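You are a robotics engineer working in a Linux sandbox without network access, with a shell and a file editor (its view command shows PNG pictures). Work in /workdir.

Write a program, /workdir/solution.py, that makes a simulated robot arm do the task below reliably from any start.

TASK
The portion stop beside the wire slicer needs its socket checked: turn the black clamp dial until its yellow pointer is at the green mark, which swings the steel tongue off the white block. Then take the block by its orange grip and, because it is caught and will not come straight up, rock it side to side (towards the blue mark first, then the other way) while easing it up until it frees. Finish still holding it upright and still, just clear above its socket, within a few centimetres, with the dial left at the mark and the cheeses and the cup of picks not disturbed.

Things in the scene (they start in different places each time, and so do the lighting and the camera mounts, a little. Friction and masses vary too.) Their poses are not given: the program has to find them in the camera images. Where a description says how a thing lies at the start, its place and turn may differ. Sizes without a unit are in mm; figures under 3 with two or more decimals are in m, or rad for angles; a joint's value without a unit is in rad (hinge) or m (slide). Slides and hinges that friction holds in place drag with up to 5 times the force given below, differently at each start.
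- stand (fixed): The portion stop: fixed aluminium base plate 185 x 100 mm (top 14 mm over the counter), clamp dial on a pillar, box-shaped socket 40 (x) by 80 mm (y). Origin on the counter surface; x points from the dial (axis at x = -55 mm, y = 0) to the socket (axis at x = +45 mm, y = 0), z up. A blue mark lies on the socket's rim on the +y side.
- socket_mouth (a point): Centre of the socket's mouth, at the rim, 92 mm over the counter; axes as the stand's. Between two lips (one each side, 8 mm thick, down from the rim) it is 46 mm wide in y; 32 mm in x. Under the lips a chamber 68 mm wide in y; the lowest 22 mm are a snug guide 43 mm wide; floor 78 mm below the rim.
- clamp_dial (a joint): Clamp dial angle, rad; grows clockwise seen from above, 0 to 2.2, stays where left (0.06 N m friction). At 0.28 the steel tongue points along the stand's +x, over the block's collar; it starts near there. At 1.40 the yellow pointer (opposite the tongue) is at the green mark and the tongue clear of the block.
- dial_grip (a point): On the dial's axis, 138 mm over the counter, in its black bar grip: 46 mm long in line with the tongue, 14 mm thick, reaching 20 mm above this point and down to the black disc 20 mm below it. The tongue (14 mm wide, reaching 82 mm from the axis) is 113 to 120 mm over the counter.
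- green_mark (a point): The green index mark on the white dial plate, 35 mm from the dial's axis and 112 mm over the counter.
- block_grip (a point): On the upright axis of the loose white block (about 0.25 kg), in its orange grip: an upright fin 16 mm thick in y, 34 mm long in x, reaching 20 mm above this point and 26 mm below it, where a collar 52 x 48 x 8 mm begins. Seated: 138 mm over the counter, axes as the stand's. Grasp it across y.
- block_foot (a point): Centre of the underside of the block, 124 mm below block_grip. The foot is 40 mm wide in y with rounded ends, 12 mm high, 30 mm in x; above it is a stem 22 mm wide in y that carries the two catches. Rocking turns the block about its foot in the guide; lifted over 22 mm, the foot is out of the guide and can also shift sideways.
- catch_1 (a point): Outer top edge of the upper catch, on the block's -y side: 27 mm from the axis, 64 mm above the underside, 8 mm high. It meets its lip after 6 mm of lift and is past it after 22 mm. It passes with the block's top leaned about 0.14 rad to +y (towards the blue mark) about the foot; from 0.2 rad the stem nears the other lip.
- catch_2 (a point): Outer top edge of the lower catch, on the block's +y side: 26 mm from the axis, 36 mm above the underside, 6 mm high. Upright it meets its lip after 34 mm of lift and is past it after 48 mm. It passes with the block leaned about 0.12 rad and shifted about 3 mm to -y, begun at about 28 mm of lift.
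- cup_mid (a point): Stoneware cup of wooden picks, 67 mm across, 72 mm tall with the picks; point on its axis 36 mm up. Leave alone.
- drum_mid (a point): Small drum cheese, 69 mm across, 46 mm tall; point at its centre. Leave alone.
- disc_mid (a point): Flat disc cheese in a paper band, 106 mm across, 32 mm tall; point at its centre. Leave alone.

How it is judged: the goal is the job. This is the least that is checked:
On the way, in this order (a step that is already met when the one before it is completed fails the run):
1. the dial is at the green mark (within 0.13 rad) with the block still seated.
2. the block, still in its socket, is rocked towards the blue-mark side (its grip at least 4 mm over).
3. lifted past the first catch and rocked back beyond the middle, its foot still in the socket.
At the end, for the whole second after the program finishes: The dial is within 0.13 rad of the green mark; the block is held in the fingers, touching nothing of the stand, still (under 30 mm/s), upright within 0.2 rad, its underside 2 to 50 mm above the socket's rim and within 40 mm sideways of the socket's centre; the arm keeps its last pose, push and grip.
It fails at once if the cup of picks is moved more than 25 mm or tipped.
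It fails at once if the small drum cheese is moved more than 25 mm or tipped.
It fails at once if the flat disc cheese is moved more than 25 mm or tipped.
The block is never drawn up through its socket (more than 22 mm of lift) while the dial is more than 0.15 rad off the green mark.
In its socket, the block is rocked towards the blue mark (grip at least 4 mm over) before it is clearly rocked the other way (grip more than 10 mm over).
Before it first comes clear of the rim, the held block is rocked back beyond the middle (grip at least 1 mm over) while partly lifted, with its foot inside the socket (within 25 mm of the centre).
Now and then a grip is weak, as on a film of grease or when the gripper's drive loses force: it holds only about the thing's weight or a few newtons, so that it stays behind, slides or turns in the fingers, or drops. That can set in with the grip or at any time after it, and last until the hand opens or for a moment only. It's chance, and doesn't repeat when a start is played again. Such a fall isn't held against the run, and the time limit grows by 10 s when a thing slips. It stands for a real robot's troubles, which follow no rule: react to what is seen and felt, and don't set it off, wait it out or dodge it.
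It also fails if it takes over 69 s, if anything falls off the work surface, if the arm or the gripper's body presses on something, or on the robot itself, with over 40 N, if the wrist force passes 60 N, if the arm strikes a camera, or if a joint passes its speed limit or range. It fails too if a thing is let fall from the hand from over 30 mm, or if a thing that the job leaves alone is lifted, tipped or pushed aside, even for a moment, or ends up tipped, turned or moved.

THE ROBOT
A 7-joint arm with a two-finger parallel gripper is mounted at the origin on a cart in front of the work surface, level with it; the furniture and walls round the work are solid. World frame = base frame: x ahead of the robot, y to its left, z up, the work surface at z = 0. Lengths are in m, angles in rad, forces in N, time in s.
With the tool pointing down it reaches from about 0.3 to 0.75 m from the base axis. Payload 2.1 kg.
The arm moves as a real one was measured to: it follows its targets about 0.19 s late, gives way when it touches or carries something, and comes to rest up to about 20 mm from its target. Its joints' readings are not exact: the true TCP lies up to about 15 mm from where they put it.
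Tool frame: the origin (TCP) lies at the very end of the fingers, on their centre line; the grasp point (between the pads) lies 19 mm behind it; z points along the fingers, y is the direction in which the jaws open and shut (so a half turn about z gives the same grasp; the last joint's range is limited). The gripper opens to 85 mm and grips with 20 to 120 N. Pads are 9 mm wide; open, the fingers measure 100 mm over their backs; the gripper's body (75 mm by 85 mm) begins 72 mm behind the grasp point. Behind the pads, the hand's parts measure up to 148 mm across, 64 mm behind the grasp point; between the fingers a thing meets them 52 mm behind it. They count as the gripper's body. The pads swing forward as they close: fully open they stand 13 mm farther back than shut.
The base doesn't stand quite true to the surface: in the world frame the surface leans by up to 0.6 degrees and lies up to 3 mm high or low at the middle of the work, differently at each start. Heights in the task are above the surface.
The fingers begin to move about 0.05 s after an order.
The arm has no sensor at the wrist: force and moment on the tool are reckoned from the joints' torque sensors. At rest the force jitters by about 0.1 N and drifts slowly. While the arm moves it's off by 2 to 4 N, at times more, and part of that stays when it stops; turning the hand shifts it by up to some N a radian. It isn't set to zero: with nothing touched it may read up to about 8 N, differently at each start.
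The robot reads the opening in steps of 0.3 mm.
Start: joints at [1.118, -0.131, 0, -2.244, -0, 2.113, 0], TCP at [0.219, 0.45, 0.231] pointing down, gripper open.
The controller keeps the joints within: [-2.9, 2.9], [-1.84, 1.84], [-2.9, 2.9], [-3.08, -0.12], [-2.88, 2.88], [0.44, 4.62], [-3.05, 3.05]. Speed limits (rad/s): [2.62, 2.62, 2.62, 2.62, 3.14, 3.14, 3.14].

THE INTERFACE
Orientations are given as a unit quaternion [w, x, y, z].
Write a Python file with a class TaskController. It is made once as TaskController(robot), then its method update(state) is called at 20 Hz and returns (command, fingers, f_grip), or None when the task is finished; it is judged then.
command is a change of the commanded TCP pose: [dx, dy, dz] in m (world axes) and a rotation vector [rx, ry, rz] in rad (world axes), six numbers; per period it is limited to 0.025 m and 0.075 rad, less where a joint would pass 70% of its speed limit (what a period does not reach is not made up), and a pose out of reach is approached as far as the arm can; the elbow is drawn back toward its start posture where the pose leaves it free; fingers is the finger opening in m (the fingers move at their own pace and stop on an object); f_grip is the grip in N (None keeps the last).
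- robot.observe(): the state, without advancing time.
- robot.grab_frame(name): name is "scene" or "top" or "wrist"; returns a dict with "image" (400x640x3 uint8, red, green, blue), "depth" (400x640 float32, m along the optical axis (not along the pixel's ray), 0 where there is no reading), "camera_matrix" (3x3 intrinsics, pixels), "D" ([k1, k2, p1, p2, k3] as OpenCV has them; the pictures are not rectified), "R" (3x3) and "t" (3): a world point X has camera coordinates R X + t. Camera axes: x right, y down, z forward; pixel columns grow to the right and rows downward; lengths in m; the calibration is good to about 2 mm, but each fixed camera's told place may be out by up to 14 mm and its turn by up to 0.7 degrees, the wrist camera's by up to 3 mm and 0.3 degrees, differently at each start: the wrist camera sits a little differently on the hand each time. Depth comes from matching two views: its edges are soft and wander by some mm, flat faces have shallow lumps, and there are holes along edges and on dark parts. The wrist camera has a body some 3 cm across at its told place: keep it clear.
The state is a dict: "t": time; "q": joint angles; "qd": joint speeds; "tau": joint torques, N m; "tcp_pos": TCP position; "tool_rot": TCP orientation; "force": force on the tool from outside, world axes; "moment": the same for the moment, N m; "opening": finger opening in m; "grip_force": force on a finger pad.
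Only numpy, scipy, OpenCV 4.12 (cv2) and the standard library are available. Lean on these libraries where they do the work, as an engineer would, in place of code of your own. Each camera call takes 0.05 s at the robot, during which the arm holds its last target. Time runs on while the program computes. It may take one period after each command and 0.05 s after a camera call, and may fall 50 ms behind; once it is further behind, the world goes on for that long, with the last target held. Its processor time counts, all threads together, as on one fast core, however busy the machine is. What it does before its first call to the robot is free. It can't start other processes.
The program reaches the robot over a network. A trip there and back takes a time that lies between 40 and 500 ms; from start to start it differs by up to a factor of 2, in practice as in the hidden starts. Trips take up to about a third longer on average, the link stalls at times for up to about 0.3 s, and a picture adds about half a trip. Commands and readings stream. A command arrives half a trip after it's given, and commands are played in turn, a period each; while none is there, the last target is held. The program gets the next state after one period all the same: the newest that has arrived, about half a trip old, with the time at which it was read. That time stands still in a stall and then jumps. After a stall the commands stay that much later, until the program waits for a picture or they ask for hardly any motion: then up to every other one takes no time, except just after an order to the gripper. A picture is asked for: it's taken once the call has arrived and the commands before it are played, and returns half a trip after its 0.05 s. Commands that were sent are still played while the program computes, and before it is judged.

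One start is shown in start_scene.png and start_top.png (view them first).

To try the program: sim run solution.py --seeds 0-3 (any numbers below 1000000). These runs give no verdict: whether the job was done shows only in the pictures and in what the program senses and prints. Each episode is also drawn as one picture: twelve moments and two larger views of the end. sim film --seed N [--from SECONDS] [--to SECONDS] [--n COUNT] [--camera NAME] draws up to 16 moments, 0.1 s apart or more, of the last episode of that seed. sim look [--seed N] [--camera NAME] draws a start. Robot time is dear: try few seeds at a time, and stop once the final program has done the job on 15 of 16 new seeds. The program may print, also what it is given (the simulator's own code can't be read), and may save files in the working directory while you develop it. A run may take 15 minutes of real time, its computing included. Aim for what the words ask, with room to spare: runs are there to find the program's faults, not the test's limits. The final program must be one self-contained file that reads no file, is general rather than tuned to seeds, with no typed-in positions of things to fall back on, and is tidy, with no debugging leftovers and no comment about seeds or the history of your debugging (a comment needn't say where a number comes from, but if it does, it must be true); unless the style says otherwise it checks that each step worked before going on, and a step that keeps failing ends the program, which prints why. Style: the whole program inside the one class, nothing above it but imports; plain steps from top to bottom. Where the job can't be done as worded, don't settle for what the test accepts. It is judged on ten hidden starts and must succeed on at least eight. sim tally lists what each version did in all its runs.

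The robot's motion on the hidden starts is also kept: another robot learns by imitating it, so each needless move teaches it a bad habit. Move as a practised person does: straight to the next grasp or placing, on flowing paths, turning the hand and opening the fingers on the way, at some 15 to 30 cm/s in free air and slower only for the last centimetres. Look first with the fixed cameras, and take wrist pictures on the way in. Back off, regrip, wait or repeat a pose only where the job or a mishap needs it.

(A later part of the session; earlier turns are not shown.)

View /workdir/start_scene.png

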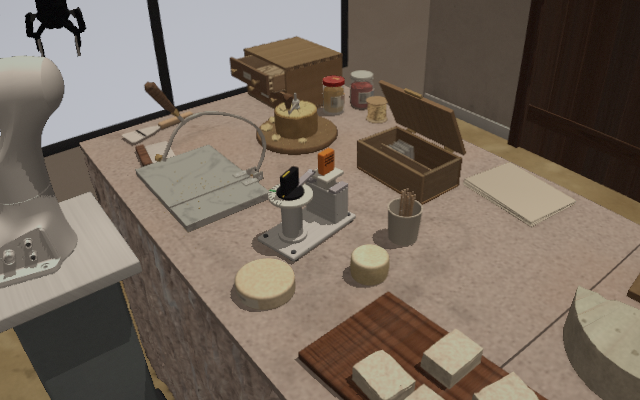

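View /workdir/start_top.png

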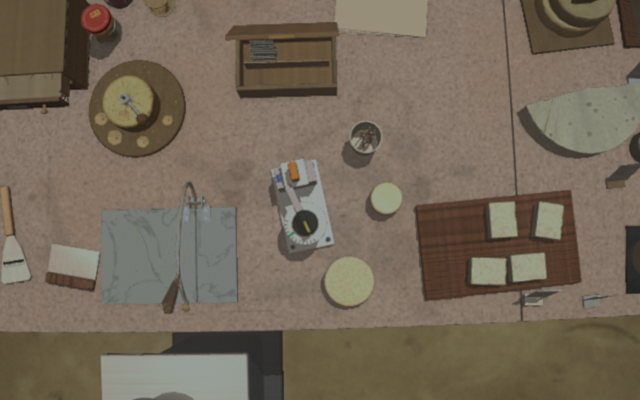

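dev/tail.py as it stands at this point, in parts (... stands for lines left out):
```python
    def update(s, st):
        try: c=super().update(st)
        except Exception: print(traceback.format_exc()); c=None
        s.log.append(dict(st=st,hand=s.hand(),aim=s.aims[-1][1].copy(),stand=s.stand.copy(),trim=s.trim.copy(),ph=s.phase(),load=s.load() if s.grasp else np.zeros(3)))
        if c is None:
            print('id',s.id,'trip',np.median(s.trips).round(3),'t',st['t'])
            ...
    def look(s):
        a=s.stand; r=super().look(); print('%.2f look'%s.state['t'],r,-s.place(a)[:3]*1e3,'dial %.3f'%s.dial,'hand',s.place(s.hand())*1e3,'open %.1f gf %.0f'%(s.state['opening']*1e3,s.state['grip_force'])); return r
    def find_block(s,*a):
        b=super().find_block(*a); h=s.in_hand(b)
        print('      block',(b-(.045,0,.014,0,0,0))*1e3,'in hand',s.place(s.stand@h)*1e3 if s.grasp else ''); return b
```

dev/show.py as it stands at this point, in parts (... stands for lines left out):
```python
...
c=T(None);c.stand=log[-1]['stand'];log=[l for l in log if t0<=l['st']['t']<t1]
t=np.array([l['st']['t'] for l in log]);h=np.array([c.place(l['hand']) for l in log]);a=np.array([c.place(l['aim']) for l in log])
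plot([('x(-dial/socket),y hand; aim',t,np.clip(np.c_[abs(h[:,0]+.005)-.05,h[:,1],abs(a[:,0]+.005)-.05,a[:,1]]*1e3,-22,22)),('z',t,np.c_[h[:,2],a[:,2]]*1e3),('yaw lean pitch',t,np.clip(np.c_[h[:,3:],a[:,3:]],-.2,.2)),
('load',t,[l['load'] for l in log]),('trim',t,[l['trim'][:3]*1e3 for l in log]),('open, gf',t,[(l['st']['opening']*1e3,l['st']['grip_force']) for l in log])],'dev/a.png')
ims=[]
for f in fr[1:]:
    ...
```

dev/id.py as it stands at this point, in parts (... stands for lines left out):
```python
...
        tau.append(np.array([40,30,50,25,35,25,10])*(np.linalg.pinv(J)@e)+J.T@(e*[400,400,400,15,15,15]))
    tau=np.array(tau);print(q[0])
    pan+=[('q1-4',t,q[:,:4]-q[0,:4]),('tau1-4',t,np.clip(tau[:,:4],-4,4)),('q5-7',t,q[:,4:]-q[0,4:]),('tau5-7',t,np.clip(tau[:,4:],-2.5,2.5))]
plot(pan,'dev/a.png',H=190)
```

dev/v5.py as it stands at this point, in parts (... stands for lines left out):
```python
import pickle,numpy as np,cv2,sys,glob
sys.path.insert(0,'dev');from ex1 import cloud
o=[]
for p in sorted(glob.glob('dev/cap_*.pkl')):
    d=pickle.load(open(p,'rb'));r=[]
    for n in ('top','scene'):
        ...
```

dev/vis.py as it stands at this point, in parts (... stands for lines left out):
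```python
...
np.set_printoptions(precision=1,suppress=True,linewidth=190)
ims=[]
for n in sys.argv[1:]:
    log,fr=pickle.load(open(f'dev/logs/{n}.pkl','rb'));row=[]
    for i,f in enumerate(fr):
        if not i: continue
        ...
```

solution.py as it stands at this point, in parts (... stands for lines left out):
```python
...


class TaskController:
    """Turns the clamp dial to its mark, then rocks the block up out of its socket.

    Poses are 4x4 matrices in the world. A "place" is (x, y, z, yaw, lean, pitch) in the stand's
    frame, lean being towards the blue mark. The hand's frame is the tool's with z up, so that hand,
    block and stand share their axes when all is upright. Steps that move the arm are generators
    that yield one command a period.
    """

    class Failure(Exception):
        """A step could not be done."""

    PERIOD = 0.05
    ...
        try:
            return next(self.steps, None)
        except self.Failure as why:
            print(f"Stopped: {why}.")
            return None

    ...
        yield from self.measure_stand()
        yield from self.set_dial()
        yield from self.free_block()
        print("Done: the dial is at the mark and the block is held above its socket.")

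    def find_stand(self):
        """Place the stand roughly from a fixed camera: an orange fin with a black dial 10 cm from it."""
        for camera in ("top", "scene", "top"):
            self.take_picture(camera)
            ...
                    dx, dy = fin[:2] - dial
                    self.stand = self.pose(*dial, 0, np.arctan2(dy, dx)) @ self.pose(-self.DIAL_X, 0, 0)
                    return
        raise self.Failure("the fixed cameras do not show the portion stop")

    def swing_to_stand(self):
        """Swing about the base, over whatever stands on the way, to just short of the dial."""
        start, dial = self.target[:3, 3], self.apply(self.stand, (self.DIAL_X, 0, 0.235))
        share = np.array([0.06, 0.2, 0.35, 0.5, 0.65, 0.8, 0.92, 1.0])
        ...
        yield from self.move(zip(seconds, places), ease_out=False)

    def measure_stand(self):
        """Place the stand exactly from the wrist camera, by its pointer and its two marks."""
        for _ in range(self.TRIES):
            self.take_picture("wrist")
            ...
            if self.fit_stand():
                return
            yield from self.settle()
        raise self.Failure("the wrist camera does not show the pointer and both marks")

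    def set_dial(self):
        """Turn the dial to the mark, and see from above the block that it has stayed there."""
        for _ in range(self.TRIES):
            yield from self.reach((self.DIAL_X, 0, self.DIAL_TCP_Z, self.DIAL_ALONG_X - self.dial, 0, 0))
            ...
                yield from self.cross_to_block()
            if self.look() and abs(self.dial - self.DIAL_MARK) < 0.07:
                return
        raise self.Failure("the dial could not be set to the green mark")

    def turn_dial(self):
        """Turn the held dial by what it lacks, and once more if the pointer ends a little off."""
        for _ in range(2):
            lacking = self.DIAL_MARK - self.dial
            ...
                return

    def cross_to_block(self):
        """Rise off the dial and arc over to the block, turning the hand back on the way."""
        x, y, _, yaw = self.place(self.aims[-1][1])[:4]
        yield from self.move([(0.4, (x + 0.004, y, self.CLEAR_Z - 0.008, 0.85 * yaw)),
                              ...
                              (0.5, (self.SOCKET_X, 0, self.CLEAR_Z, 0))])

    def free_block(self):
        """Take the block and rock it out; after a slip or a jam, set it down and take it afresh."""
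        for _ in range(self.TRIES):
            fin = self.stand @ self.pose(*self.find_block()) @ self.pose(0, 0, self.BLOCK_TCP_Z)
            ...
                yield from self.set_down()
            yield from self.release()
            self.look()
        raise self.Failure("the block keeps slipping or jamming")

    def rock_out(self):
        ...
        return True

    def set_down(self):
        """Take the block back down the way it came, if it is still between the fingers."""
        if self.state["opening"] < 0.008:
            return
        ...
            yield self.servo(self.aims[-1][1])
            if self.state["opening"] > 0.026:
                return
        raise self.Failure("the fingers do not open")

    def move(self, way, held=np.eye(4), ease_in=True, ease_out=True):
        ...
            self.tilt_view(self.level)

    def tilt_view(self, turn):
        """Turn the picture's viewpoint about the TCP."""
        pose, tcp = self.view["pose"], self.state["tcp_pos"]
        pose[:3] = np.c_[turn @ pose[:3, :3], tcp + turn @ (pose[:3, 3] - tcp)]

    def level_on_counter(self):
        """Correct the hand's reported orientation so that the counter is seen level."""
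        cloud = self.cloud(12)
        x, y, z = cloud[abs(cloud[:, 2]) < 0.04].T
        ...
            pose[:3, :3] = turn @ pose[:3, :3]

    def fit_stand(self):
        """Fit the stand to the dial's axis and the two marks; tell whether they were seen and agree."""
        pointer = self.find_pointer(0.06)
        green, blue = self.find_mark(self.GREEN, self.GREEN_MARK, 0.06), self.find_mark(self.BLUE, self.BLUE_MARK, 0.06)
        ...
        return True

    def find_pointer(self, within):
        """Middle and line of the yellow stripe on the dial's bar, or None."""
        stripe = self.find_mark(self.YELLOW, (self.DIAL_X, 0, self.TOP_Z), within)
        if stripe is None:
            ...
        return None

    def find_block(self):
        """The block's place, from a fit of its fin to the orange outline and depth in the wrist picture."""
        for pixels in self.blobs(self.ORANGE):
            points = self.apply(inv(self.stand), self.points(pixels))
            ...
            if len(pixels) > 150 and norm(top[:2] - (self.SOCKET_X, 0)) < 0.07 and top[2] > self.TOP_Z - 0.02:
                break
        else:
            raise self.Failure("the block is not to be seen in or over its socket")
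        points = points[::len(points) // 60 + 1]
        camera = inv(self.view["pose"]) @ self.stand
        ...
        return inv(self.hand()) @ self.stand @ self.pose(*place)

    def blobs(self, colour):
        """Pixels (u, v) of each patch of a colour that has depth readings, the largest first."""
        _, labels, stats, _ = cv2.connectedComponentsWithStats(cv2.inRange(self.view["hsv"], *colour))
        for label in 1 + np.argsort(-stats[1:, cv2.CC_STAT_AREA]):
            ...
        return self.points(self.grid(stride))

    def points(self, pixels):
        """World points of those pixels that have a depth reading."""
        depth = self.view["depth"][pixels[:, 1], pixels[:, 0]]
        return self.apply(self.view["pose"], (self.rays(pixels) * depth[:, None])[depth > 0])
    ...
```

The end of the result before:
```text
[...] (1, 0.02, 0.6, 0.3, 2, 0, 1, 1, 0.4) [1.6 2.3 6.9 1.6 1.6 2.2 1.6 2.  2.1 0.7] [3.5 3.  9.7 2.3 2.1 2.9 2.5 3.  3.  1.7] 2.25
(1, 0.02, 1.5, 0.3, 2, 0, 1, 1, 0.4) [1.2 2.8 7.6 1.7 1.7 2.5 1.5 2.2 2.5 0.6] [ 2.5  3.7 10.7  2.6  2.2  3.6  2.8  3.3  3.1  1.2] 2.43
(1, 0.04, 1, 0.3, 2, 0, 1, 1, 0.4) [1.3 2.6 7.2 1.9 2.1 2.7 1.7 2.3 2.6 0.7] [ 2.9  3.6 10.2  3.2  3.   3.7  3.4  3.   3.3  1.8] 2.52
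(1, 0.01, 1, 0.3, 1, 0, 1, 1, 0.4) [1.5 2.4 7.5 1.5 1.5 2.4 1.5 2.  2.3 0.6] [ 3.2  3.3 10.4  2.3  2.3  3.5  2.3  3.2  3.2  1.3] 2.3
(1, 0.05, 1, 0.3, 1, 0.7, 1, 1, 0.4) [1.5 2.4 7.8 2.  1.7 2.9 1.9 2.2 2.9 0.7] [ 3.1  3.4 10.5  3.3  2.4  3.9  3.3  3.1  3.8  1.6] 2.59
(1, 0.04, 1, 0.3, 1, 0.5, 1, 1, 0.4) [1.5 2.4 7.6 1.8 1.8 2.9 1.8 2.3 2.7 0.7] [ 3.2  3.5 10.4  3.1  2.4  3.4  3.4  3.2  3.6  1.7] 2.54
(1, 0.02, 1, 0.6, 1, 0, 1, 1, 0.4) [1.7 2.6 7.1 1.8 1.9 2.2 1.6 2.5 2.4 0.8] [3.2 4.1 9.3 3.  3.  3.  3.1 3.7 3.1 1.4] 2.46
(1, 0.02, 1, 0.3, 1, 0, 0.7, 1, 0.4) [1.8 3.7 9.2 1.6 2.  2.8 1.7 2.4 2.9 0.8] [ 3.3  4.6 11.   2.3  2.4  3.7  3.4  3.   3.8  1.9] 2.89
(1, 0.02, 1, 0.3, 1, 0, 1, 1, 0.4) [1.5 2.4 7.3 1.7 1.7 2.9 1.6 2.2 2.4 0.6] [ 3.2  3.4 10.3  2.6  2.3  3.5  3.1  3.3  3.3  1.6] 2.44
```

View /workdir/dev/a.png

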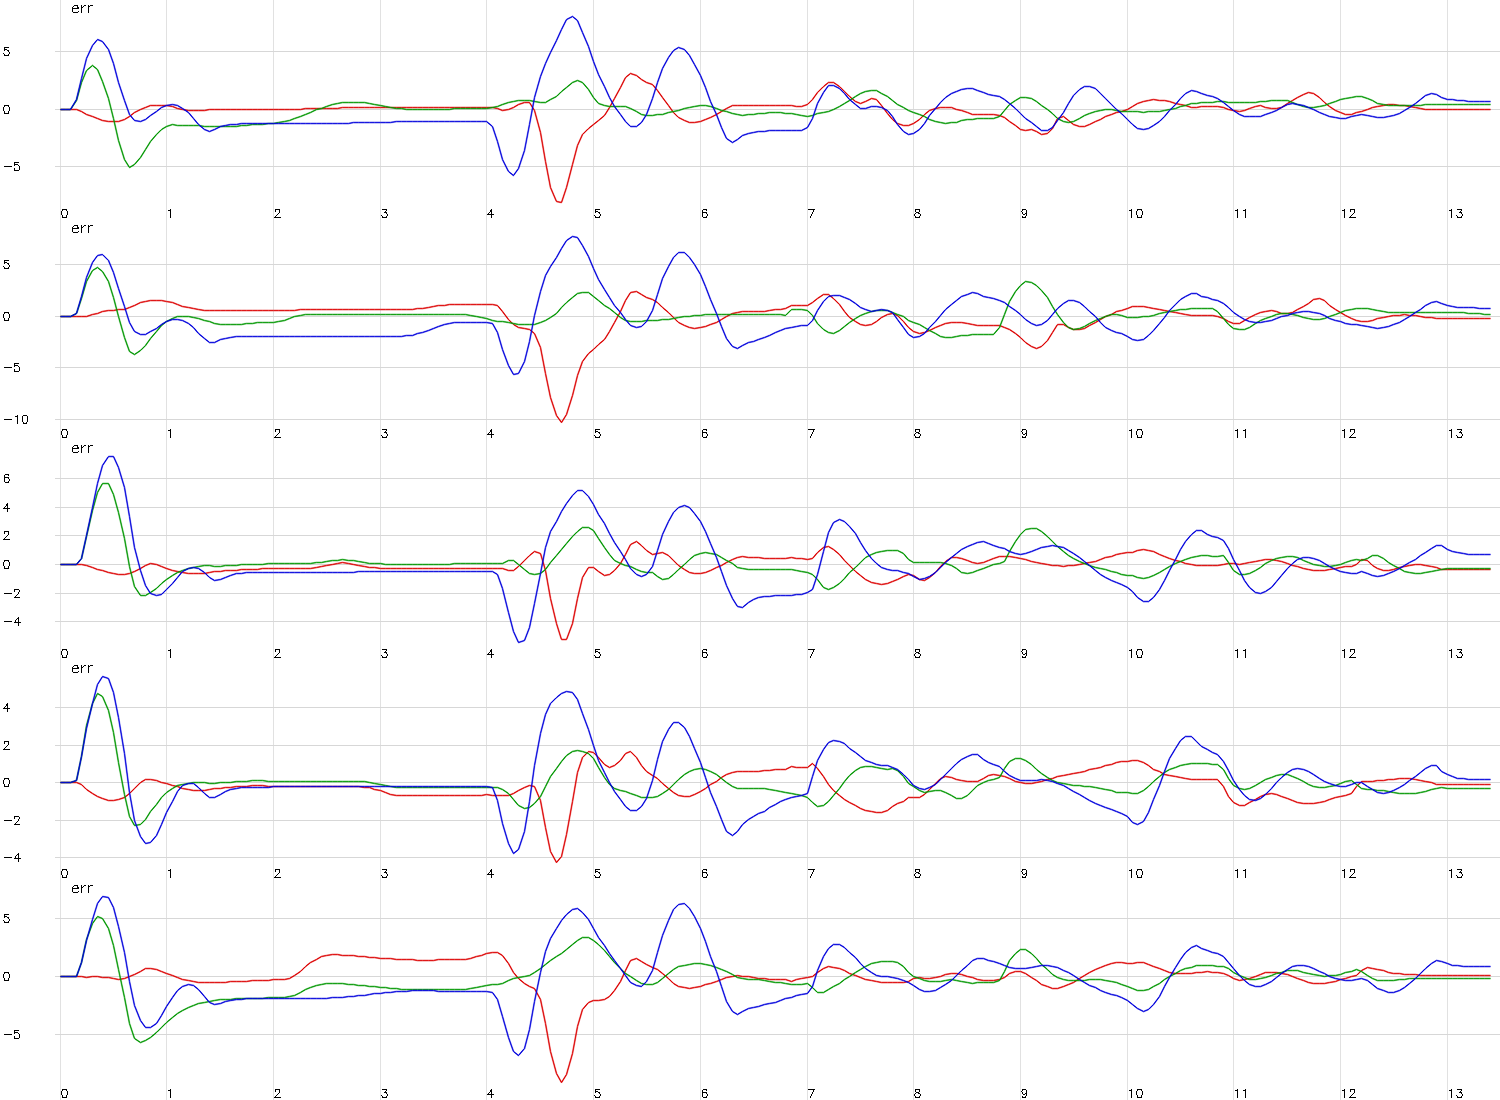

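```bash
cd /workdir; cat > solution.py <<'E'
import itertools

import cv2
import numpy as np
from numpy.linalg import inv, norm
from scipy.interpolate import PchipInterpolator
from scipy.optimize import least_squares
from scipy.spatial.transform import Rotation


class TaskController:
    """Turns the clamp dial to its mark, then rocks the block up out of its socket.

    Poses are 4x4 matrices in the world. A "place" is (x, y, z, yaw, lean, pitch) in the stand's
    frame, lean being towards the blue mark. The hand's frame is the tool's with z up, and the block's
    lies in its underside, so that hand, block and stand share their axes when all is upright.
    Steps that move the arm are generators that yield one command a period.
    """

    class Failure(Exception):
        """A step could not be done."""

    PERIOD = 0.05
    TRIES = 4

    # Lower and upper HSV bounds.
    ORANGE = (4, 130, 45), (17, 255, 255)
    YELLOW = (19, 105, 60), (36, 255, 255)
    GREEN = (42, 65, 40), (88, 255, 255)
    BLUE = (98, 75, 45), (125, 255, 255)

    # The stand. A mark is (colour, centre, width and length).
    DIAL_X, SOCKET_X = -0.055, 0.045
    FLOOR_Z, RIM_Z, TOP_Z = 0.014, 0.092, 0.158
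    DIAL_ALONG_X, DIAL_MARK = 0.28, 1.40
    MARKS = (BLUE, (0.045, 0.0335, 0.093), (0.008, 0.016)), (GREEN, (-0.0704, 0.0319, 0.1125), (0.005, 0.013))
    POINTER_RADIUS, BAR_THICKNESS = 0.011, 0.014

    # The block.
    BLOCK_WEIGHT = 2.5
    FIN_CENTRE, FIN_HALF, FIN_ROUNDING = np.array([0, 0, 0.121]), np.array([0.017, 0.008, 0.023]), 0.003
    # Its way out past the upper catch, the lower catch and the foot, as (seconds, sideways shift, lift, lean).
    WAY_OUT = (
        ((0.75, 0.0, 0.002, 0.135), (0.7, 0.0, 0.026, 0.135)),
        ((1.1, -0.003, 0.030, -0.12), (0.6, -0.002, 0.049, -0.12)),
        ((0.6, 0.0, 0.055, -0.05), (0.6, 0.0, 0.070, 0.0), (0.65, 0.0, 0.096, 0.0)),
    )
    # For each of these legs, the sideways nudges to try in turn should the block snag.
    NUDGES = (0, 0.002, 0.004), (0, -0.002, -0.004), (0, -0.003, 0.003)

    # The hand.
    WIDE, OPEN, GRIP_FORCE = 0.085, 0.05, 100.0
    DIAL_TCP_Z, BLOCK_TCP_Z, CLEAR_Z = 0.128, 0.107, 0.178

    # The arm: its links (a, d, twist in quarter turns), and its response as fitted to recorded free motion.
    LINKS = (0, 0.333, 0), (0, 0, -1), (0, 0.316, 1), (0.0825, 0, 1), (-0.0825, 0.384, -1), (0, 0, 1), (0.088, 0, 1)
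    JOINT_FRICTION = np.array([0.63, 1.1, 0.36, 0.86, 0.7, 0.74, 0.41])
    JOINT_STIFFNESS, HAND_STIFFNESS = np.diag([43, 31, 36, 25, 35, 25, 10]), np.diag([350] * 3 + [13.5] * 3)
    JOINT_DAMPING, HAND_DAMPING = np.diag([6.3, 6.6, 4.8, 5.2, 3.7, 2.4, 1.0]), np.diag([37.5] * 3 + [2.0] * 3)
    JOINT_INERTIA, WRIST_MASS = np.diag([0.3, 0.5, 0.3, 0.2, 0.07, 0.07, 0.06]), 5.0
    TRIM_LIMIT = np.array([0.015] * 3 + [0.06] * 3)

    def __init__(self, robot):
        self.robot = robot
        self.steps = self.run()
        self.state = None
        self.view = None            # the latest picture
        self.delay = 1.0            # of the link, as timed by the quickest picture
        self.level = np.eye(3)      # takes out the tilt in the hand's reported orientation
        self.stand = np.eye(4)
        self.dial = None
        self.aim = None             # where the hand is wanted
        self.track = []             # (time, pose): the recent aims, smoothed
        self.speed = np.zeros(6)    # along the track
        self.trim = np.zeros(6)     # makes up for what the model of the arm misses
        self.target = None          # the pose that the arm has been commanded to
        self.fingers = self.WIDE
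        self.grasp = None           # the state as the fingers shut on what they hold
        self.held = None            # the block's pose in the hand

    def update(self, state):
        self.state = state
        try:
            return next(self.steps, None)
        except self.Failure as why:
            print(f"Stopped: {why}.")
            return None

    # ---------------------------------------------------------------- the job

    def run(self):
        self.aim, self.target = self.hand(), self.hand()
        self.track.append((self.state["t"], self.hand()))
        self.find_stand()
        yield from self.swing_to_stand()
        yield from self.measure_stand()
        yield from self.set_dial()
        yield from self.free_block()
        if abs(self.dial - self.DIAL_MARK) > 0.1:
            raise self.Failure("the block is free, but the dial has left the mark")
        print("Done: the dial is at the mark and the block is held above its socket.")

    def find_stand(self):
        """Place the stand roughly from a fixed camera: an orange fin with a black dial 10 cm from it."""
        for camera in ("top", "scene", "top"):
            self.take_picture(camera)
            grid = self.grid(2)
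            cloud, brightness = self.points(grid), self.view["hsv"][grid[:, 1], grid[:, 0], 2]
            for pixels in self.blobs(self.ORANGE):
                fin = np.median(self.points(pixels), axis=0)
                if not 0.1 < fin[2] < 0.19:
                    continue
                ring = (abs(norm(cloud[:, :2] - fin[:2], axis=1) - 0.1) < 0.045) & (abs(cloud[:, 2] - fin[2]) < 0.05)
                if ring.sum() < 80:
                    continue
                black, white = np.percentile(brightness[ring], (20, 85))
                dark = cloud[ring & (brightness <= black), :2]
                dial = np.median(dark, axis=0)
                dx, dy = fin[:2] - dial
                compact = np.median(norm(dark - dial, axis=1)) < 0.028
                if compact and black < 0.5 * white and abs(np.hypot(dx, dy) - 0.1) < 0.02:
                    self.stand = self.pose(*dial, 0, np.arctan2(dy, dx)) @ self.pose(-self.DIAL_X, 0, 0)
                    return
        raise self.Failure("the fixed cameras do not show the portion stop")

    def swing_to_stand(self):
        """Swing about the base, over whatever stands on the way, to just short of the dial."""
        start, dial = self.aim[:3, 3], self.apply(self.stand, (self.DIAL_X, 0, 0.225))
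        share = np.array([0.06, 0.2, 0.35, 0.5, 0.65, 0.8, 0.93, 1.0])
        first, last = np.arctan2(start[1], start[0]), np.arctan2(dial[1], dial[0])
        last += np.clip(first - last, -0.07, 0.07)
        bearing, radius, height = (np.interp(share, (0, 1), ends) for ends in
                                   ((first, last), (norm(start[:2]), norm(dial[:2])), (start[2], dial[2])))
        way = np.c_[radius * np.cos(bearing), radius * np.sin(bearing), height]
        cloud = self.points(self.grid(3))
        below = norm(cloud[:, None, :2] - way[2:, :2], axis=2).min(axis=1) < 0.1
        rise = np.clip(cloud[below, 2].max(initial=0) + 0.08 - dial[2], 0.04, 0.15)
        way[:, 2] += rise * np.sin(np.pi * share ** 1.5)
        seconds = norm(np.diff(way, axis=0, prepend=[start]), axis=1) / np.r_[0.15, [0.29] * 6, 0.2]
        places = np.c_[self.apply(inv(self.stand), way), self.place(self.aim)[3] * (1 - share)]
        yield from self.move(zip(seconds, places), ease_out=False)

    def measure_stand(self):
        """Place the stand exactly from the wrist camera, by its pointer and its two marks."""
        for attempt in range(self.TRIES):
            if attempt:
                yield from self.move([(0.6, (self.DIAL_X + 0.02 * attempt, 0, 0.225))])
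            self.take_picture("wrist")
            self.level_on_counter()
            if self.fit_stand():
                return
        raise self.Failure("the wrist camera does not show the pointer and both marks")

    def set_dial(self):
        """Turn the dial to the mark, and see from above the block that it has stayed there."""
        for _ in range(self.TRIES):
            yield from self.reach((self.DIAL_X, 0, self.DIAL_TCP_Z, self.DIAL_ALONG_X - self.dial, 0, 0))
            if (yield from self.grip(self.BAR_THICKNESS)):
                yield from self.turn_dial()
            yield from self.release()
            if abs(self.dial - self.DIAL_MARK) < 0.05:
                yield from self.cross_to_block()
            if self.look() and abs(self.dial - self.DIAL_MARK) < 0.07:
                return
            print("The dial is not at the mark yet.")
        raise self.Failure("the dial could not be set to the green mark")

    def turn_dial(self):
        """Turn the held dial by what it lacks, and once more if the pointer ends a little off."""
        for _ in range(2):
            lacking = self.DIAL_MARK - self.dial
            goal = np.r_[self.place(self.aim)[:3], self.place(self.hand())[3] - lacking]
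            if not (yield from self.move([(0.4 + 0.9 * abs(lacking), goal)])):
                return
            yield from self.settle(0.008, 0.04)
            if not self.look() or not 0.04 < abs(self.dial - self.DIAL_MARK) < 0.25:
                return

    def cross_to_block(self):
        """Rise off the dial and arc over to the block, turning the hand back on the way."""
        x, y, _, yaw = self.place(self.aim)[:4]
        yield from self.move([(0.45, (x + 0.005, y, self.CLEAR_Z - 0.008, 0.8 * yaw)),
                              (0.35, (0, 0, self.CLEAR_Z + 0.008, 0.42 * yaw)),
                              (0.5, (self.SOCKET_X, 0, self.CLEAR_Z, 0))])

    def free_block(self):
        """Take the block and rock it out; after a slip or a jam, set it down and take it afresh."""
        for _ in range(self.TRIES):
            fin = self.stand @ self.pose(*self.find_block()) @ self.pose(0, 0, self.BLOCK_TCP_Z)
            yield from self.reach(self.place(fin))
            if (yield from self.grip(2 * self.FIN_HALF[1])):
                yield from self.rock_out()
                if (yield from self.hold_clear()):
                    return
                yield from self.set_down()
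            print("The block is not free yet.")
            yield from self.release()
            self.look()
        raise self.Failure("the block keeps slipping or jamming")

    def rock_out(self):
        """Lead the block along its way out, for as long as it is seen and felt to come along."""
        self.look()
        self.locate_in_hand()
        ends = self.fin_ends()
        for leg, nudges in zip(self.WAY_OUT, self.NUDGES):
            for nudge in nudges:
                lift = self.lift()
                way = [(seconds, self.on_way(height, nudge)) for seconds, _, height, _ in leg if height > lift - 0.004]
                if not way:
                    break
                if nudge:
                    print("The block has snagged; easing it aside.")
                    way.insert(0, (0.6, self.on_way(max(lift - 0.005, 0.002), nudge)))
                moved = yield from self.move(way)
                self.look()
                if not self.holding() or abs(self.fin_ends() - ends).max() > 5:
                    print("The block has slipped.")
                    return
                if moved and (yield from self.settle(0.006, 0.05)):
                    break
            else:
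                return

    def hold_clear(self):
        """Tell whether the block hangs still and upright just over the rim, righting it if it is a little off."""
        for _ in range(3):
            if not self.holding() or self.locate_in_hand()[2] < self.RIM_Z:
                return False
            ends = self.fin_ends()
            yield from self.settle(0.003)
            self.look()
            if not self.holding() or abs(self.fin_ends() - ends).max() > 2:
                return False
            goal = self.on_way(self.WAY_OUT[-1][-1][2])
            off = self.locate_in_hand() - goal
            if norm(off[:2]) < 0.02 and abs(off[2]) < 0.008 and norm(off[4:]) < 0.1:
                return True
            yield from self.move([(0.6, goal)])
            self.look()
        return False

    def set_down(self):
        """Take the block back down the way it came, if it is still between the fingers."""
        if self.state["opening"] < self.FIN_HALF[1]:
            return
        self.locate_in_hand()
        lift = self.lift()
        heights = [height for _, _, height, _ in itertools.chain(*self.WAY_OUT) if height < lift - 0.004]
        stops = [lift] + heights[::-1] + [0] if heights else [0]
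        yield from self.move([(0.6, self.on_way(height)) for height in stops], needs_hold=False)
        yield from self.settle(0.004)

    def on_way(self, lift, nudge=0.0):
        """The block's place on its way out at a given lift."""
        _, shifts, lifts, leans = np.vstack([np.zeros(4), *self.WAY_OUT]).T
        shift, lean = np.interp(lift, lifts, shifts), np.interp(lift, lifts, leans)
        return np.array([self.SOCKET_X, shift + nudge, self.FLOOR_Z + lift, 0, lean, 0])

    def lift(self):
        return self.place(self.hand() @ self.held)[2] - self.FLOOR_Z

    # ---------------------------------------------------------------- moving

    def reach(self, place):
        """Bring the open fingers round a grip, from above unless they are in line with it already."""
        self.fingers = self.OPEN
        here = self.place(self.aim)
        over = np.r_[place[:2], max(self.CLEAR_Z, place[2] + 0.05), place[3:]]
        way = []
        if norm(here[:2] - over[:2]) > 0.025 or here[2] > over[2] + 0.02:
            if here[2] < over[2] - 0.01:
                way.append((0.5, np.r_[here[:2], over[2], here[3:]]))
            way.append((max(norm(over[:3] - here[:3]) / 0.15, abs(over[3] - here[3])), over))
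        way.append((0.7 if way else max(0.7, 1.2 * abs(place[3] - here[3])), place))
        yield from self.move(way, ease_in=norm(self.speed[:3]) < 0.015)
        yield from self.settle(0.003)

    def grip(self, thickness):
        """Shut the fingers; tell whether they press firmly on something about that thick."""
        self.fingers = 0.0
        pressing = 0
        for _ in range(24):
            yield self.servo()
            pressing += self.state["grip_force"] > 0.7 * self.GRIP_FORCE
            if pressing == 2:
                break
        self.grasp = self.state
        return self.holding() and -0.006 < self.state["opening"] - thickness < 0.002

    def holding(self):
        return (self.state["grip_force"] > 0.4 * self.GRIP_FORCE
                and abs(self.state["opening"] - self.grasp["opening"]) < 0.003)

    def load(self):
        return self.state["force"] - self.grasp["force"]

    def release(self):
        self.fingers, self.grasp, self.held = self.OPEN, None, None
        for _ in range(40):
            yield self.servo()
            if self.state["opening"] > 0.022 and self.state["grip_force"] < 1:
                return
        raise self.Failure("the fingers do not open")

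    def move(self, way, ease_in=True, ease_out=True, needs_hold=True):
        """Lead the hand, or the block if it is held, smoothly through `way`, a list of (seconds, place).

        Stops and returns False if a grasp is felt to fail or to meet too much resistance.
        """
        held, most = (np.eye(4), 25) if self.held is None else (self.held, 14)
        times, places = [0.0], [self.place(self.aim @ held)]
        for seconds, place in way:
            times.append(times[-1] + seconds)
            places.append(np.pad(place, (0, 6 - len(place))))
        end = times[-1]
        # A repeated place makes the curve start or end at rest.
        if ease_in:
            times, places = [-1] + times, places[:1] + places
        if ease_out:
            times, places = times + [end + 1], places + places[-1:]
        for place in PchipInterpolator(times, places)(np.linspace(0, end, round(end / self.PERIOD) + 1)[1:]):
            self.aim = self.stand @ self.pose(*place) @ inv(held)
            yield self.servo()
            if not self.grasp:
                continue
            if norm(self.load()) > most and self.load() @ self.speed[:3] < 0:
                self.aim = self.hand()
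                return False
            if needs_hold and not self.holding():
                return False
        return True

    def settle(self, distance, angle=0.025):
        """Let the lagging arm catch up with its aim; tell whether it did."""
        for _ in range(14):
            error = self.gap(self.aim, self.hand())
            if norm(error[:3]) < distance and norm(error[3:]) < angle:
                return True
            yield self.servo()
        return False

    def servo(self):
        """This period's command: the track, the lead that the soft arm needs to follow it, and a trim."""
        fresh = self.state["t"] > self.track[-1][0]
        acceleration = self.extend_track(self.state["t"])
        error = self.track_error()
        if self.held is not None:
            # Give way to the socket rather than wind up against it.
            contact = self.load() + (0, 0, self.BLOCK_WEIGHT)
            error[:3] += 0.0012 * (contact - np.clip(contact, (-3, -3, -7), (3, 3, 5)))
        elif self.grasp:
            error[:3] = 0  # the dial's axis holds the hand in place
        self.trim = np.clip(self.trim + fresh * self.PERIOD * error, -self.TRIM_LIMIT, self.TRIM_LIMIT)
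        offset = self.lead(acceleration, error) + self.trim + 0.2 * error
        command = self.gap(self.shifted(self.track[-1][1], offset), self.target)
        command /= max(1, norm(command[:3]) / 0.022, norm(command[3:]) / 0.074)
        self.target = self.shifted(self.target, command)
        return command, self.fingers, self.GRIP_FORCE

    def extend_track(self, time):
        """Draw the track a period closer to the aim; returns its acceleration."""
        last, before = self.track[-1][1], self.speed
        self.speed = self.gap(self.aim, last) / 0.125
        self.track.append((time, self.shifted(last, self.speed * self.PERIOD)))
        del self.track[:-round((self.delay + 0.35) / self.PERIOD)]
        return (self.speed - before) / self.PERIOD

    def track_error(self):
        """The gap from the hand to the nearest point of the recent track, so that mere lateness is no error."""
        gaps = self.gap(np.array([pose for _, pose in self.track]), self.hand())
        gaps = np.linspace(gaps[:-1], gaps[1:], 16).reshape(-1, 6)
        return gaps[np.argmin(norm(gaps * (1, 1, 1, 0.2, 0.2, 0.2), axis=1))]

    def lead(self, acceleration, error):
        """How far the target must lead the hand to overcome friction, damping, inertia and the block's weight."""
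        frame, joints = np.eye(4), []
        for (a, d, twist), angle in zip(self.LINKS, self.state["q"]):
            frame = frame @ self.pose(a, 0, 0, lean=-twist * np.pi / 2) @ self.pose(0, 0, d, angle)
            joints.append(frame[:3])
        axes, origins = np.array(joints)[..., 2], np.array(joints)[..., 3]
        # Jacobians at the TCP and at two points behind it.
        tcp, hand, wrist = (np.c_[np.cross(axes, self.state["tcp_pos"] - back * axes[-1] - origins), axes].T
                            for back in (0, 0.175, 0.28))
        to_joints = np.linalg.pinv(tcp)
        torque = self.JOINT_FRICTION * np.clip(to_joints @ (self.speed + 1.5 * error) / 0.015, -1, 1)
        torque += (self.JOINT_DAMPING + hand.T @ self.HAND_DAMPING @ hand) @ to_joints @ self.speed
        torque += (self.JOINT_INERTIA + self.WRIST_MASS * wrist[:3].T @ wrist[:3]) @ to_joints @ acceleration
        if self.held is not None:
            torque += self.BLOCK_WEIGHT * tcp[2]
        return tcp @ np.linalg.solve(self.JOINT_STIFFNESS + hand.T @ self.HAND_STIFFNESS @ hand, torque)

    def hand(self):
        hand = self.pose(*self.state["tcp_pos"])
        hand[:3, :3] = self.level @ Rotation.from_quat(np.roll(self.state["tool_rot"], -1)).as_matrix() * (1, -1, -1)
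        return hand

    # ---------------------------------------------------------------- seeing

    def take_picture(self, camera):
        view = self.view = self.robot.grab_frame(camera)
        asked, self.state = self.state["t"], self.robot.observe()
        self.delay = min(self.delay, self.state["t"] - asked)
        for time in np.arange(asked, self.state["t"] - self.PERIOD / 2, self.PERIOD):
            self.extend_track(time)
        view["hsv"] = cv2.cvtColor(view["image"], cv2.COLOR_RGB2HSV)
        view["pose"] = inv(np.r_[np.c_[view["R"], view["t"]], [[0, 0, 0, 1]]])
        if camera == "wrist":
            self.tilt_view(self.level)

    def tilt_view(self, turn):
        """Turn the picture's viewpoint about the TCP."""
        pose, tcp = self.view["pose"], self.state["tcp_pos"]
        pose[:3] = np.c_[turn @ pose[:3, :3], tcp + turn @ (pose[:3, 3] - tcp)]

    def level_on_counter(self):
        """Correct the hand's reported orientation so that the counter is seen level."""
        cloud = self.points(self.grid(12))
        x, y, z = cloud[abs(cloud[:, 2]) < 0.04].T
        if len(z) < 100:
            return
        plane = least_squares(lambda p: p[0] * (x - x.mean()) + p[1] * (y - y.mean()) + p[2] - z,
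                              (0, 0, np.median(z)), loss="cauchy", f_scale=0.0015).x
        turn = Rotation.from_rotvec((-plane[1], plane[0], 0)).as_matrix()
        self.tilt_view(turn)
        self.level = turn @ self.level
        for pose in [self.aim, self.target] + [pose for _, pose in self.track]:
            pose[:3, :3] = turn @ pose[:3, :3]

    def fit_stand(self):
        """Fit the stand to the dial's axis and the two marks; tell whether they were seen and agree."""
        pointer = self.find_pointer(0.07)
        blue, green = (self.find_mark(mark, 0.07) for mark in self.MARKS)
        if pointer is None or blue is None or green is None:
            return False
        middle, along = pointer
        seen = np.array([middle - self.POINTER_RADIUS * along * np.sign(along @ (green - blue)), blue, green])
        model = np.array([(self.DIAL_X, 0, self.TOP_Z)] + [centre for _, centre, _ in self.MARKS])
        yaw = np.angle(np.vdot(*((points - points.mean(axis=0)) @ (1, 1j, 0) for points in (model, seen))))
        offsets = seen - self.apply(self.pose(0, 0, 0, yaw), model)
        if np.ptp(offsets, axis=0).max() > 0.006:
            return False
        self.stand = self.stand @ self.pose(*offsets.mean(axis=0), yaw)
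        return self.read_dial()

    def look(self):
        """Take a wrist picture, keep the stand on a mark that shows whole, and tell whether the dial was read."""
        self.take_picture("wrist")
        for mark in self.MARKS:
            centre = self.find_mark(mark, 0.01)
            if centre is not None:
                self.stand = self.stand @ self.pose(*(centre - mark[1]))
                break
        return self.read_dial()

    def read_dial(self):
        pointer = self.find_pointer(0.02)
        if pointer is None:
            return False
        middle, along = pointer
        tongue = along * np.sign(along @ ((self.DIAL_X, 0, 0) - middle))
        self.dial = self.DIAL_ALONG_X - np.arctan2(tongue[1], tongue[0])
        return True

    def find_pointer(self, within):
        """Middle and line of the yellow stripe on the dial's bar, or None."""
        for patch in self.patches(self.YELLOW, (self.DIAL_X, 0, self.TOP_Z), within):
            middle = patch.mean(axis=0)
            axes = np.linalg.svd(patch - middle, full_matrices=False)[2]
            length, width, _ = np.ptp(patch @ axes.T, axis=0)
            if 0.012 < length < 0.03 and width < 0.008:
                return middle, axes[0]
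        return None

    def find_mark(self, mark, within):
        """Centre of a mark, or None if it does not show whole."""
        colour, centre, size = mark
        for patch in self.patches(colour, centre, within):
            if np.allclose(sorted(cv2.minAreaRect(np.float32(patch[:, :2]))[1]), size, atol=0.002, rtol=0.05):
                return patch.mean(axis=0)
        return None

    def patches(self, colour, near, within):
        """Points, in the stand's frame, of each level patch of a colour near a point."""
        camera = inv(self.stand) @ self.view["pose"]
        for pixels in self.blobs(colour):
            middle = np.median(self.apply(inv(self.stand), self.points(pixels)), axis=0)
            if norm(middle - near) < within and pixels.min() > 0:
                rays = self.rays(pixels) @ camera[:3, :3].T
                yield camera[:3, 3] + rays * (middle[2] - camera[2, 3]) / rays[:, 2:]

    def find_fin(self):
        """Pixels of the block's fin, cut out by the very shade of orange that is seen over the socket."""
        def over_socket(pixels):
            x, y, z = self.apply(inv(self.stand), self.points(pixels)).T
            return (np.hypot(x - self.SOCKET_X, y) < 0.07) & (z > self.RIM_Z + 0.025)

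        u, v = self.grid(3).T
        orange = np.c_[u, v][cv2.inRange(self.view["hsv"], *self.ORANGE)[v, u] > 0]
        sample = orange[over_socket(orange)] if len(orange) else orange
        if len(sample) > 15:
            shades = self.view["hsv"][sample[:, 1], sample[:, 0]]
            hue, saturation, _ = np.median(shades[shades[:, 2] >= 0.5 * shades[:, 2].max()], axis=0)
            for pixels in self.blobs(np.array([(hue - 5, 0.76 * saturation, 45), (hue + 4, 255, 255)])):
                if len(pixels) > 150 and over_socket(pixels).mean() > 0.6:
                    return pixels
        raise self.Failure("the block is not to be seen in or over its socket")

    def fin_ends(self):
        """The picture rows where the fin begins and ends; they change only if it moves in the hand."""
        return np.percentile(self.find_fin()[:, 1], (1, 99))

    def find_block(self):
        """The block's place, from a fit of its fin to the orange outline and depth in the wrist picture."""
        pixels = self.find_fin()
        points = self.apply(inv(self.stand), self.points(pixels))
        top = np.median(points[points[:, 2] > np.percentile(points[:, 2], 90) - 0.004], axis=0)
        points = points[::len(points) // 50 + 1]
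        camera = inv(self.view["pose"]) @ self.stand
        pixel = 1 / self.view["camera_matrix"][0, 0]
        angles = np.linspace(0, 2 * np.pi, 24, endpoint=False)
        sides = np.array([np.cos(angles), np.sin(angles)])
        outline = (self.rays(cv2.convexHull(pixels)[:, 0])[:, :2] @ sides).max(axis=0) + pixel / 2
        core = self.FIN_HALF - self.FIN_ROUNDING
        corners = core * list(itertools.product((-1, 1), repeat=3))
        # The socket confines the foot and the stem, and shut fingers give the block their own yaw and lean.
        in_guide, in_socket = top[2] < self.TOP_Z + 0.012, top[2] < self.TOP_Z + 0.065
        yaw, lean = self.place(self.hand())[3:5] if self.grasp else (0, 0)
        likely = np.array([self.SOCKET_X, 0, 0, yaw, lean, 0])
        leeway = (0.0005 if in_socket else 0.01, 0.0007 if in_guide else 0.02, np.inf,
                  0.003, 0.002 if self.grasp else 0.2, 0.004 if in_socket else 0.1)

        def misfit(place):
            fin = self.pose(*place) @ self.pose(*self.FIN_CENTRE)
            seen = self.apply(camera @ fin, corners)
            extent = ((seen[:, :2] @ sides + self.FIN_ROUNDING) / seen[:, 2:]).max(axis=0)
            beyond = abs(self.apply(inv(fin), points)) - core
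            distance = norm(np.maximum(beyond, 0), axis=1) + np.minimum(beyond.max(axis=1), 0) - self.FIN_ROUNDING
            return np.r_[(extent - outline) / (2 * pixel), distance / 0.003, (place - likely) / leeway]

        foot = self.apply(self.pose(*top, yaw, lean), (0, 0, self.FLOOR_Z - self.TOP_Z))
        return least_squares(misfit, np.r_[foot, likely[3:]], loss="soft_l1",
                             x_scale=[0.001] * 3 + [0.01] * 3, ftol=1e-3, max_nfev=25).x

    def locate_in_hand(self):
        """Note how the block sits in the hand; returns its place."""
        block = self.find_block()
        self.held = inv(self.hand()) @ self.stand @ self.pose(*block)
        return block

    def blobs(self, colour):
        """Pixels (u, v) of each patch of a colour that has depth readings, the largest first."""
        _, labels, stats, _ = cv2.connectedComponentsWithStats(cv2.inRange(self.view["hsv"], *colour))
        for label in 1 + np.argsort(-stats[1:, cv2.CC_STAT_AREA]):
            u, v, width, height, area = stats[label]
            if area < 15:
                return
            pixels = np.argwhere(labels[v:v + height, u:u + width].T == label) + (u, v)
            if np.count_nonzero(self.view["depth"][pixels[:, 1], pixels[:, 0]]) >= 5:
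                yield pixels

    def grid(self, stride):
        """Evenly spaced pixels that have a depth reading."""
        return stride * np.argwhere(self.view["depth"][::stride, ::stride].T > 0)

    def points(self, pixels):
        """World points of those pixels that have a depth reading."""
        depth = self.view["depth"][pixels[:, 1], pixels[:, 0]]
        return self.apply(self.view["pose"], (self.rays(pixels) * depth[:, None])[depth > 0])

    def rays(self, pixels):
        pixels = np.ascontiguousarray(pixels[:, None], float)
        return np.c_[cv2.undistortPoints(pixels, self.view["camera_matrix"], self.view["D"])[:, 0], np.ones(len(pixels))]

    # ---------------------------------------------------------------- geometry

    @staticmethod
    def pose(x, y, z, yaw=0.0, lean=0.0, pitch=0.0):
        pose = np.eye(4)
        pose[:3, :3] = Rotation.from_euler("ZXY", (yaw, -lean, pitch)).as_matrix()
        pose[:3, 3] = x, y, z
        return pose

    def place(self, pose):
        local = inv(self.stand) @ pose
        return np.r_[local[:3, 3], Rotation.from_matrix(local[:3, :3]).as_euler("ZXY") * (1, -1, 1)]

    @staticmethod
    def apply(pose, points):
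        return points @ pose[:3, :3].T + pose[:3, 3]

    @staticmethod
    def gap(to, start):
        """Shift and rotation vector from a pose to another, or to each of several."""
        turn = Rotation.from_matrix(to[..., :3, :3] @ start[:3, :3].T)
        return np.hstack([to[..., :3, 3] - start[:3, 3], turn.as_rotvec()])

    @staticmethod
    def shifted(pose, gap):
        moved = np.eye(4)
        moved[:3] = np.c_[Rotation.from_rotvec(gap[3:]).as_matrix() @ pose[:3, :3], pose[:3, 3] + gap[:3]]
        return moved
E
python3 - <<'E'
s=open('dev/tail.py').read()
s=s.replace("aim=s.aims[-1][1].copy()","aim=s.aim.copy(),held=s.held,cmd=c")
s=s.replace("h=s.in_hand(b)","h=inv(s.hand())@s.stand@s.pose(*b)")
s+='''    def fin_ends(s):
        e=super().fin_ends(); print('      ends',e,'foot',(s.place(s.hand()@s.held)-(.045,0,.014,0,0,0))*1e3); return e
'''
open('dev/tail.py','w').write(s)
s=open('dev/show.py').read()
s=s.replace("('trim',t,","('speed',t[1:],np.linalg.norm(np.diff(h[:,:3],axis=0),axis=1)/np.maximum(np.diff(t),.02)),('trim',t,").replace("'dev/a.png')","'dev/a.png',H=190)")
open('dev/show.py','w').write(s)
E
cat > dev/off.py <<'E'
import pickle,numpy as np,sys,glob,time
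sys.path[:0]=['.']
from solution import TaskController as T
np.set_printoptions(precision=1,suppress=True,linewidth=190)
for p in sorted(glob.glob('dev/cap_*.pkl')):
  d=pickle.load(open(p,'rb'))
  for cam in('top','scene'):
    class R:
        grab_frame=lambda s,n:dict(d[cam]);observe=lambda s:d['st']
    c=T(R());c.state=d['st']
    try:c.find_stand();s=c.stand;c.stand=np.eye(4);print(cam,c.place(s)*1e3)
    except T.Failure as e:print(cam,e)
for n in('a_4316','a_4772'):
    log,fr=pickle.load(open(f'dev/logs/{n}.pkl','rb'))
    c=T(None);c.view=fr[1]['view'];c.stand=fr[1]['stand'];c.level=fr[-1]['level'];print(c.fit_stand(),c.dial)
    for i in(1,3,4,5,6,7):
        f=fr[i];c.view=f['view'];c.state=f['state'];c.grasp=f['grasp'];c.take_picture=lambda n:0;t=time.time();c.look();b=c.locate_in_hand()
        print(i,(b-(.045,0,.014,0,0,0))*1e3,c.place(c.stand@c.held)*1e3,c.fin_ends(),round(time.time()-t,3))
E
python3 dev/off.py
```

```text
top [ 473.8 -259.4    0.   301.9   -0.     0. ]
scene the fixed cameras do not show the portion stop
top [ 488.3 -303.7    0.  -262.3   -0.     0. ]
scene [ 469.5 -301.1    0.  -306.7   -0.     0. ]
top [ 501.9 -323.4    0.    54.5   -0.     0. ]
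scene [ 484.7 -318.1    0.    72.8   -0.     0. ]
top [ 570.4 -272.4    0.  -346.1   -0.     0. ]
scene [ 561.  -281.3    0.  -381.6   -0.     0. ]
True 0.25756965705625445
1 [ 0.1 -0.2  1.3 -0.1  0.   0.3] [ 103.6  -58.  -210.   -27.4    4.   -14. ] [286. 344.] 0.017
3 [ 0.3 -0.2  0.4  0.1 -1.6  1.4] [  -2.8   -7.  -166.8   56.3    9.    44.5] [201. 268.] 0.011
4 [-0.2 -2.9  1.2  3.2 34.5 -2.4] [  -4.6    2.3 -106.7   -0.4   -0.9   18.6] [215. 313.] 0.012
5 [  1.6  -3.8  25.3  12.4 140.5   8.2] [  -1.9    2.2 -106.8   -0.6   -0.1   -4. ] [215. 313.] 0.014
6 [   1.4    2.3   48.8   20.1 -128.2    6.5] [  -1.7    0.8 -107.4   -0.1   -0.1   -8.3] [215. 313.] 0.012
7 [ 0.2  7.4 59.2 20.6  0.8  1. ] [  -0.5    4.8 -109.3   -0.5   -0.1  -18.3] [216. 313.] 0.014
True 0.1818364760687398
1 [ 0.  -0.   0.7 -0.1 -5.9 -0.5] [  67.9  -65.7 -219.3   79.4   28.4    8.9] [237. 291.] 0.012
3 [ 0.3 -0.1  0.1 -0.1 -2.6  1.2] [   1.1    2.1 -170.    60.3  -32.8   30.7] [201. 268.] 0.017
4 [ 0.3 -4.2  0.6  9.5 23.5  0.9] [  -3.3   -0.3 -101.1   -0.5   -1.    28.4] [224. 325.] 0.017
5 [  3.2   0.5  31.3  20.  150.2   4.5] [  3.5  -0.8 -99.   -0.7  -0.3 -30.7] [225. 325.] 0.014
6 [   3.9    2.    54.    30.6 -125.9    6.9] [   4.    -0.7 -100.6   -0.3   -0.2  -33.4] [224. 325.] 0.011
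7 [-6.3  3.1 96.4 21.4  9.3  3.2] [   4.5   -0.2 -100.3   -0.8   -0.4  -39.5] [224. 326.] 0.013
```

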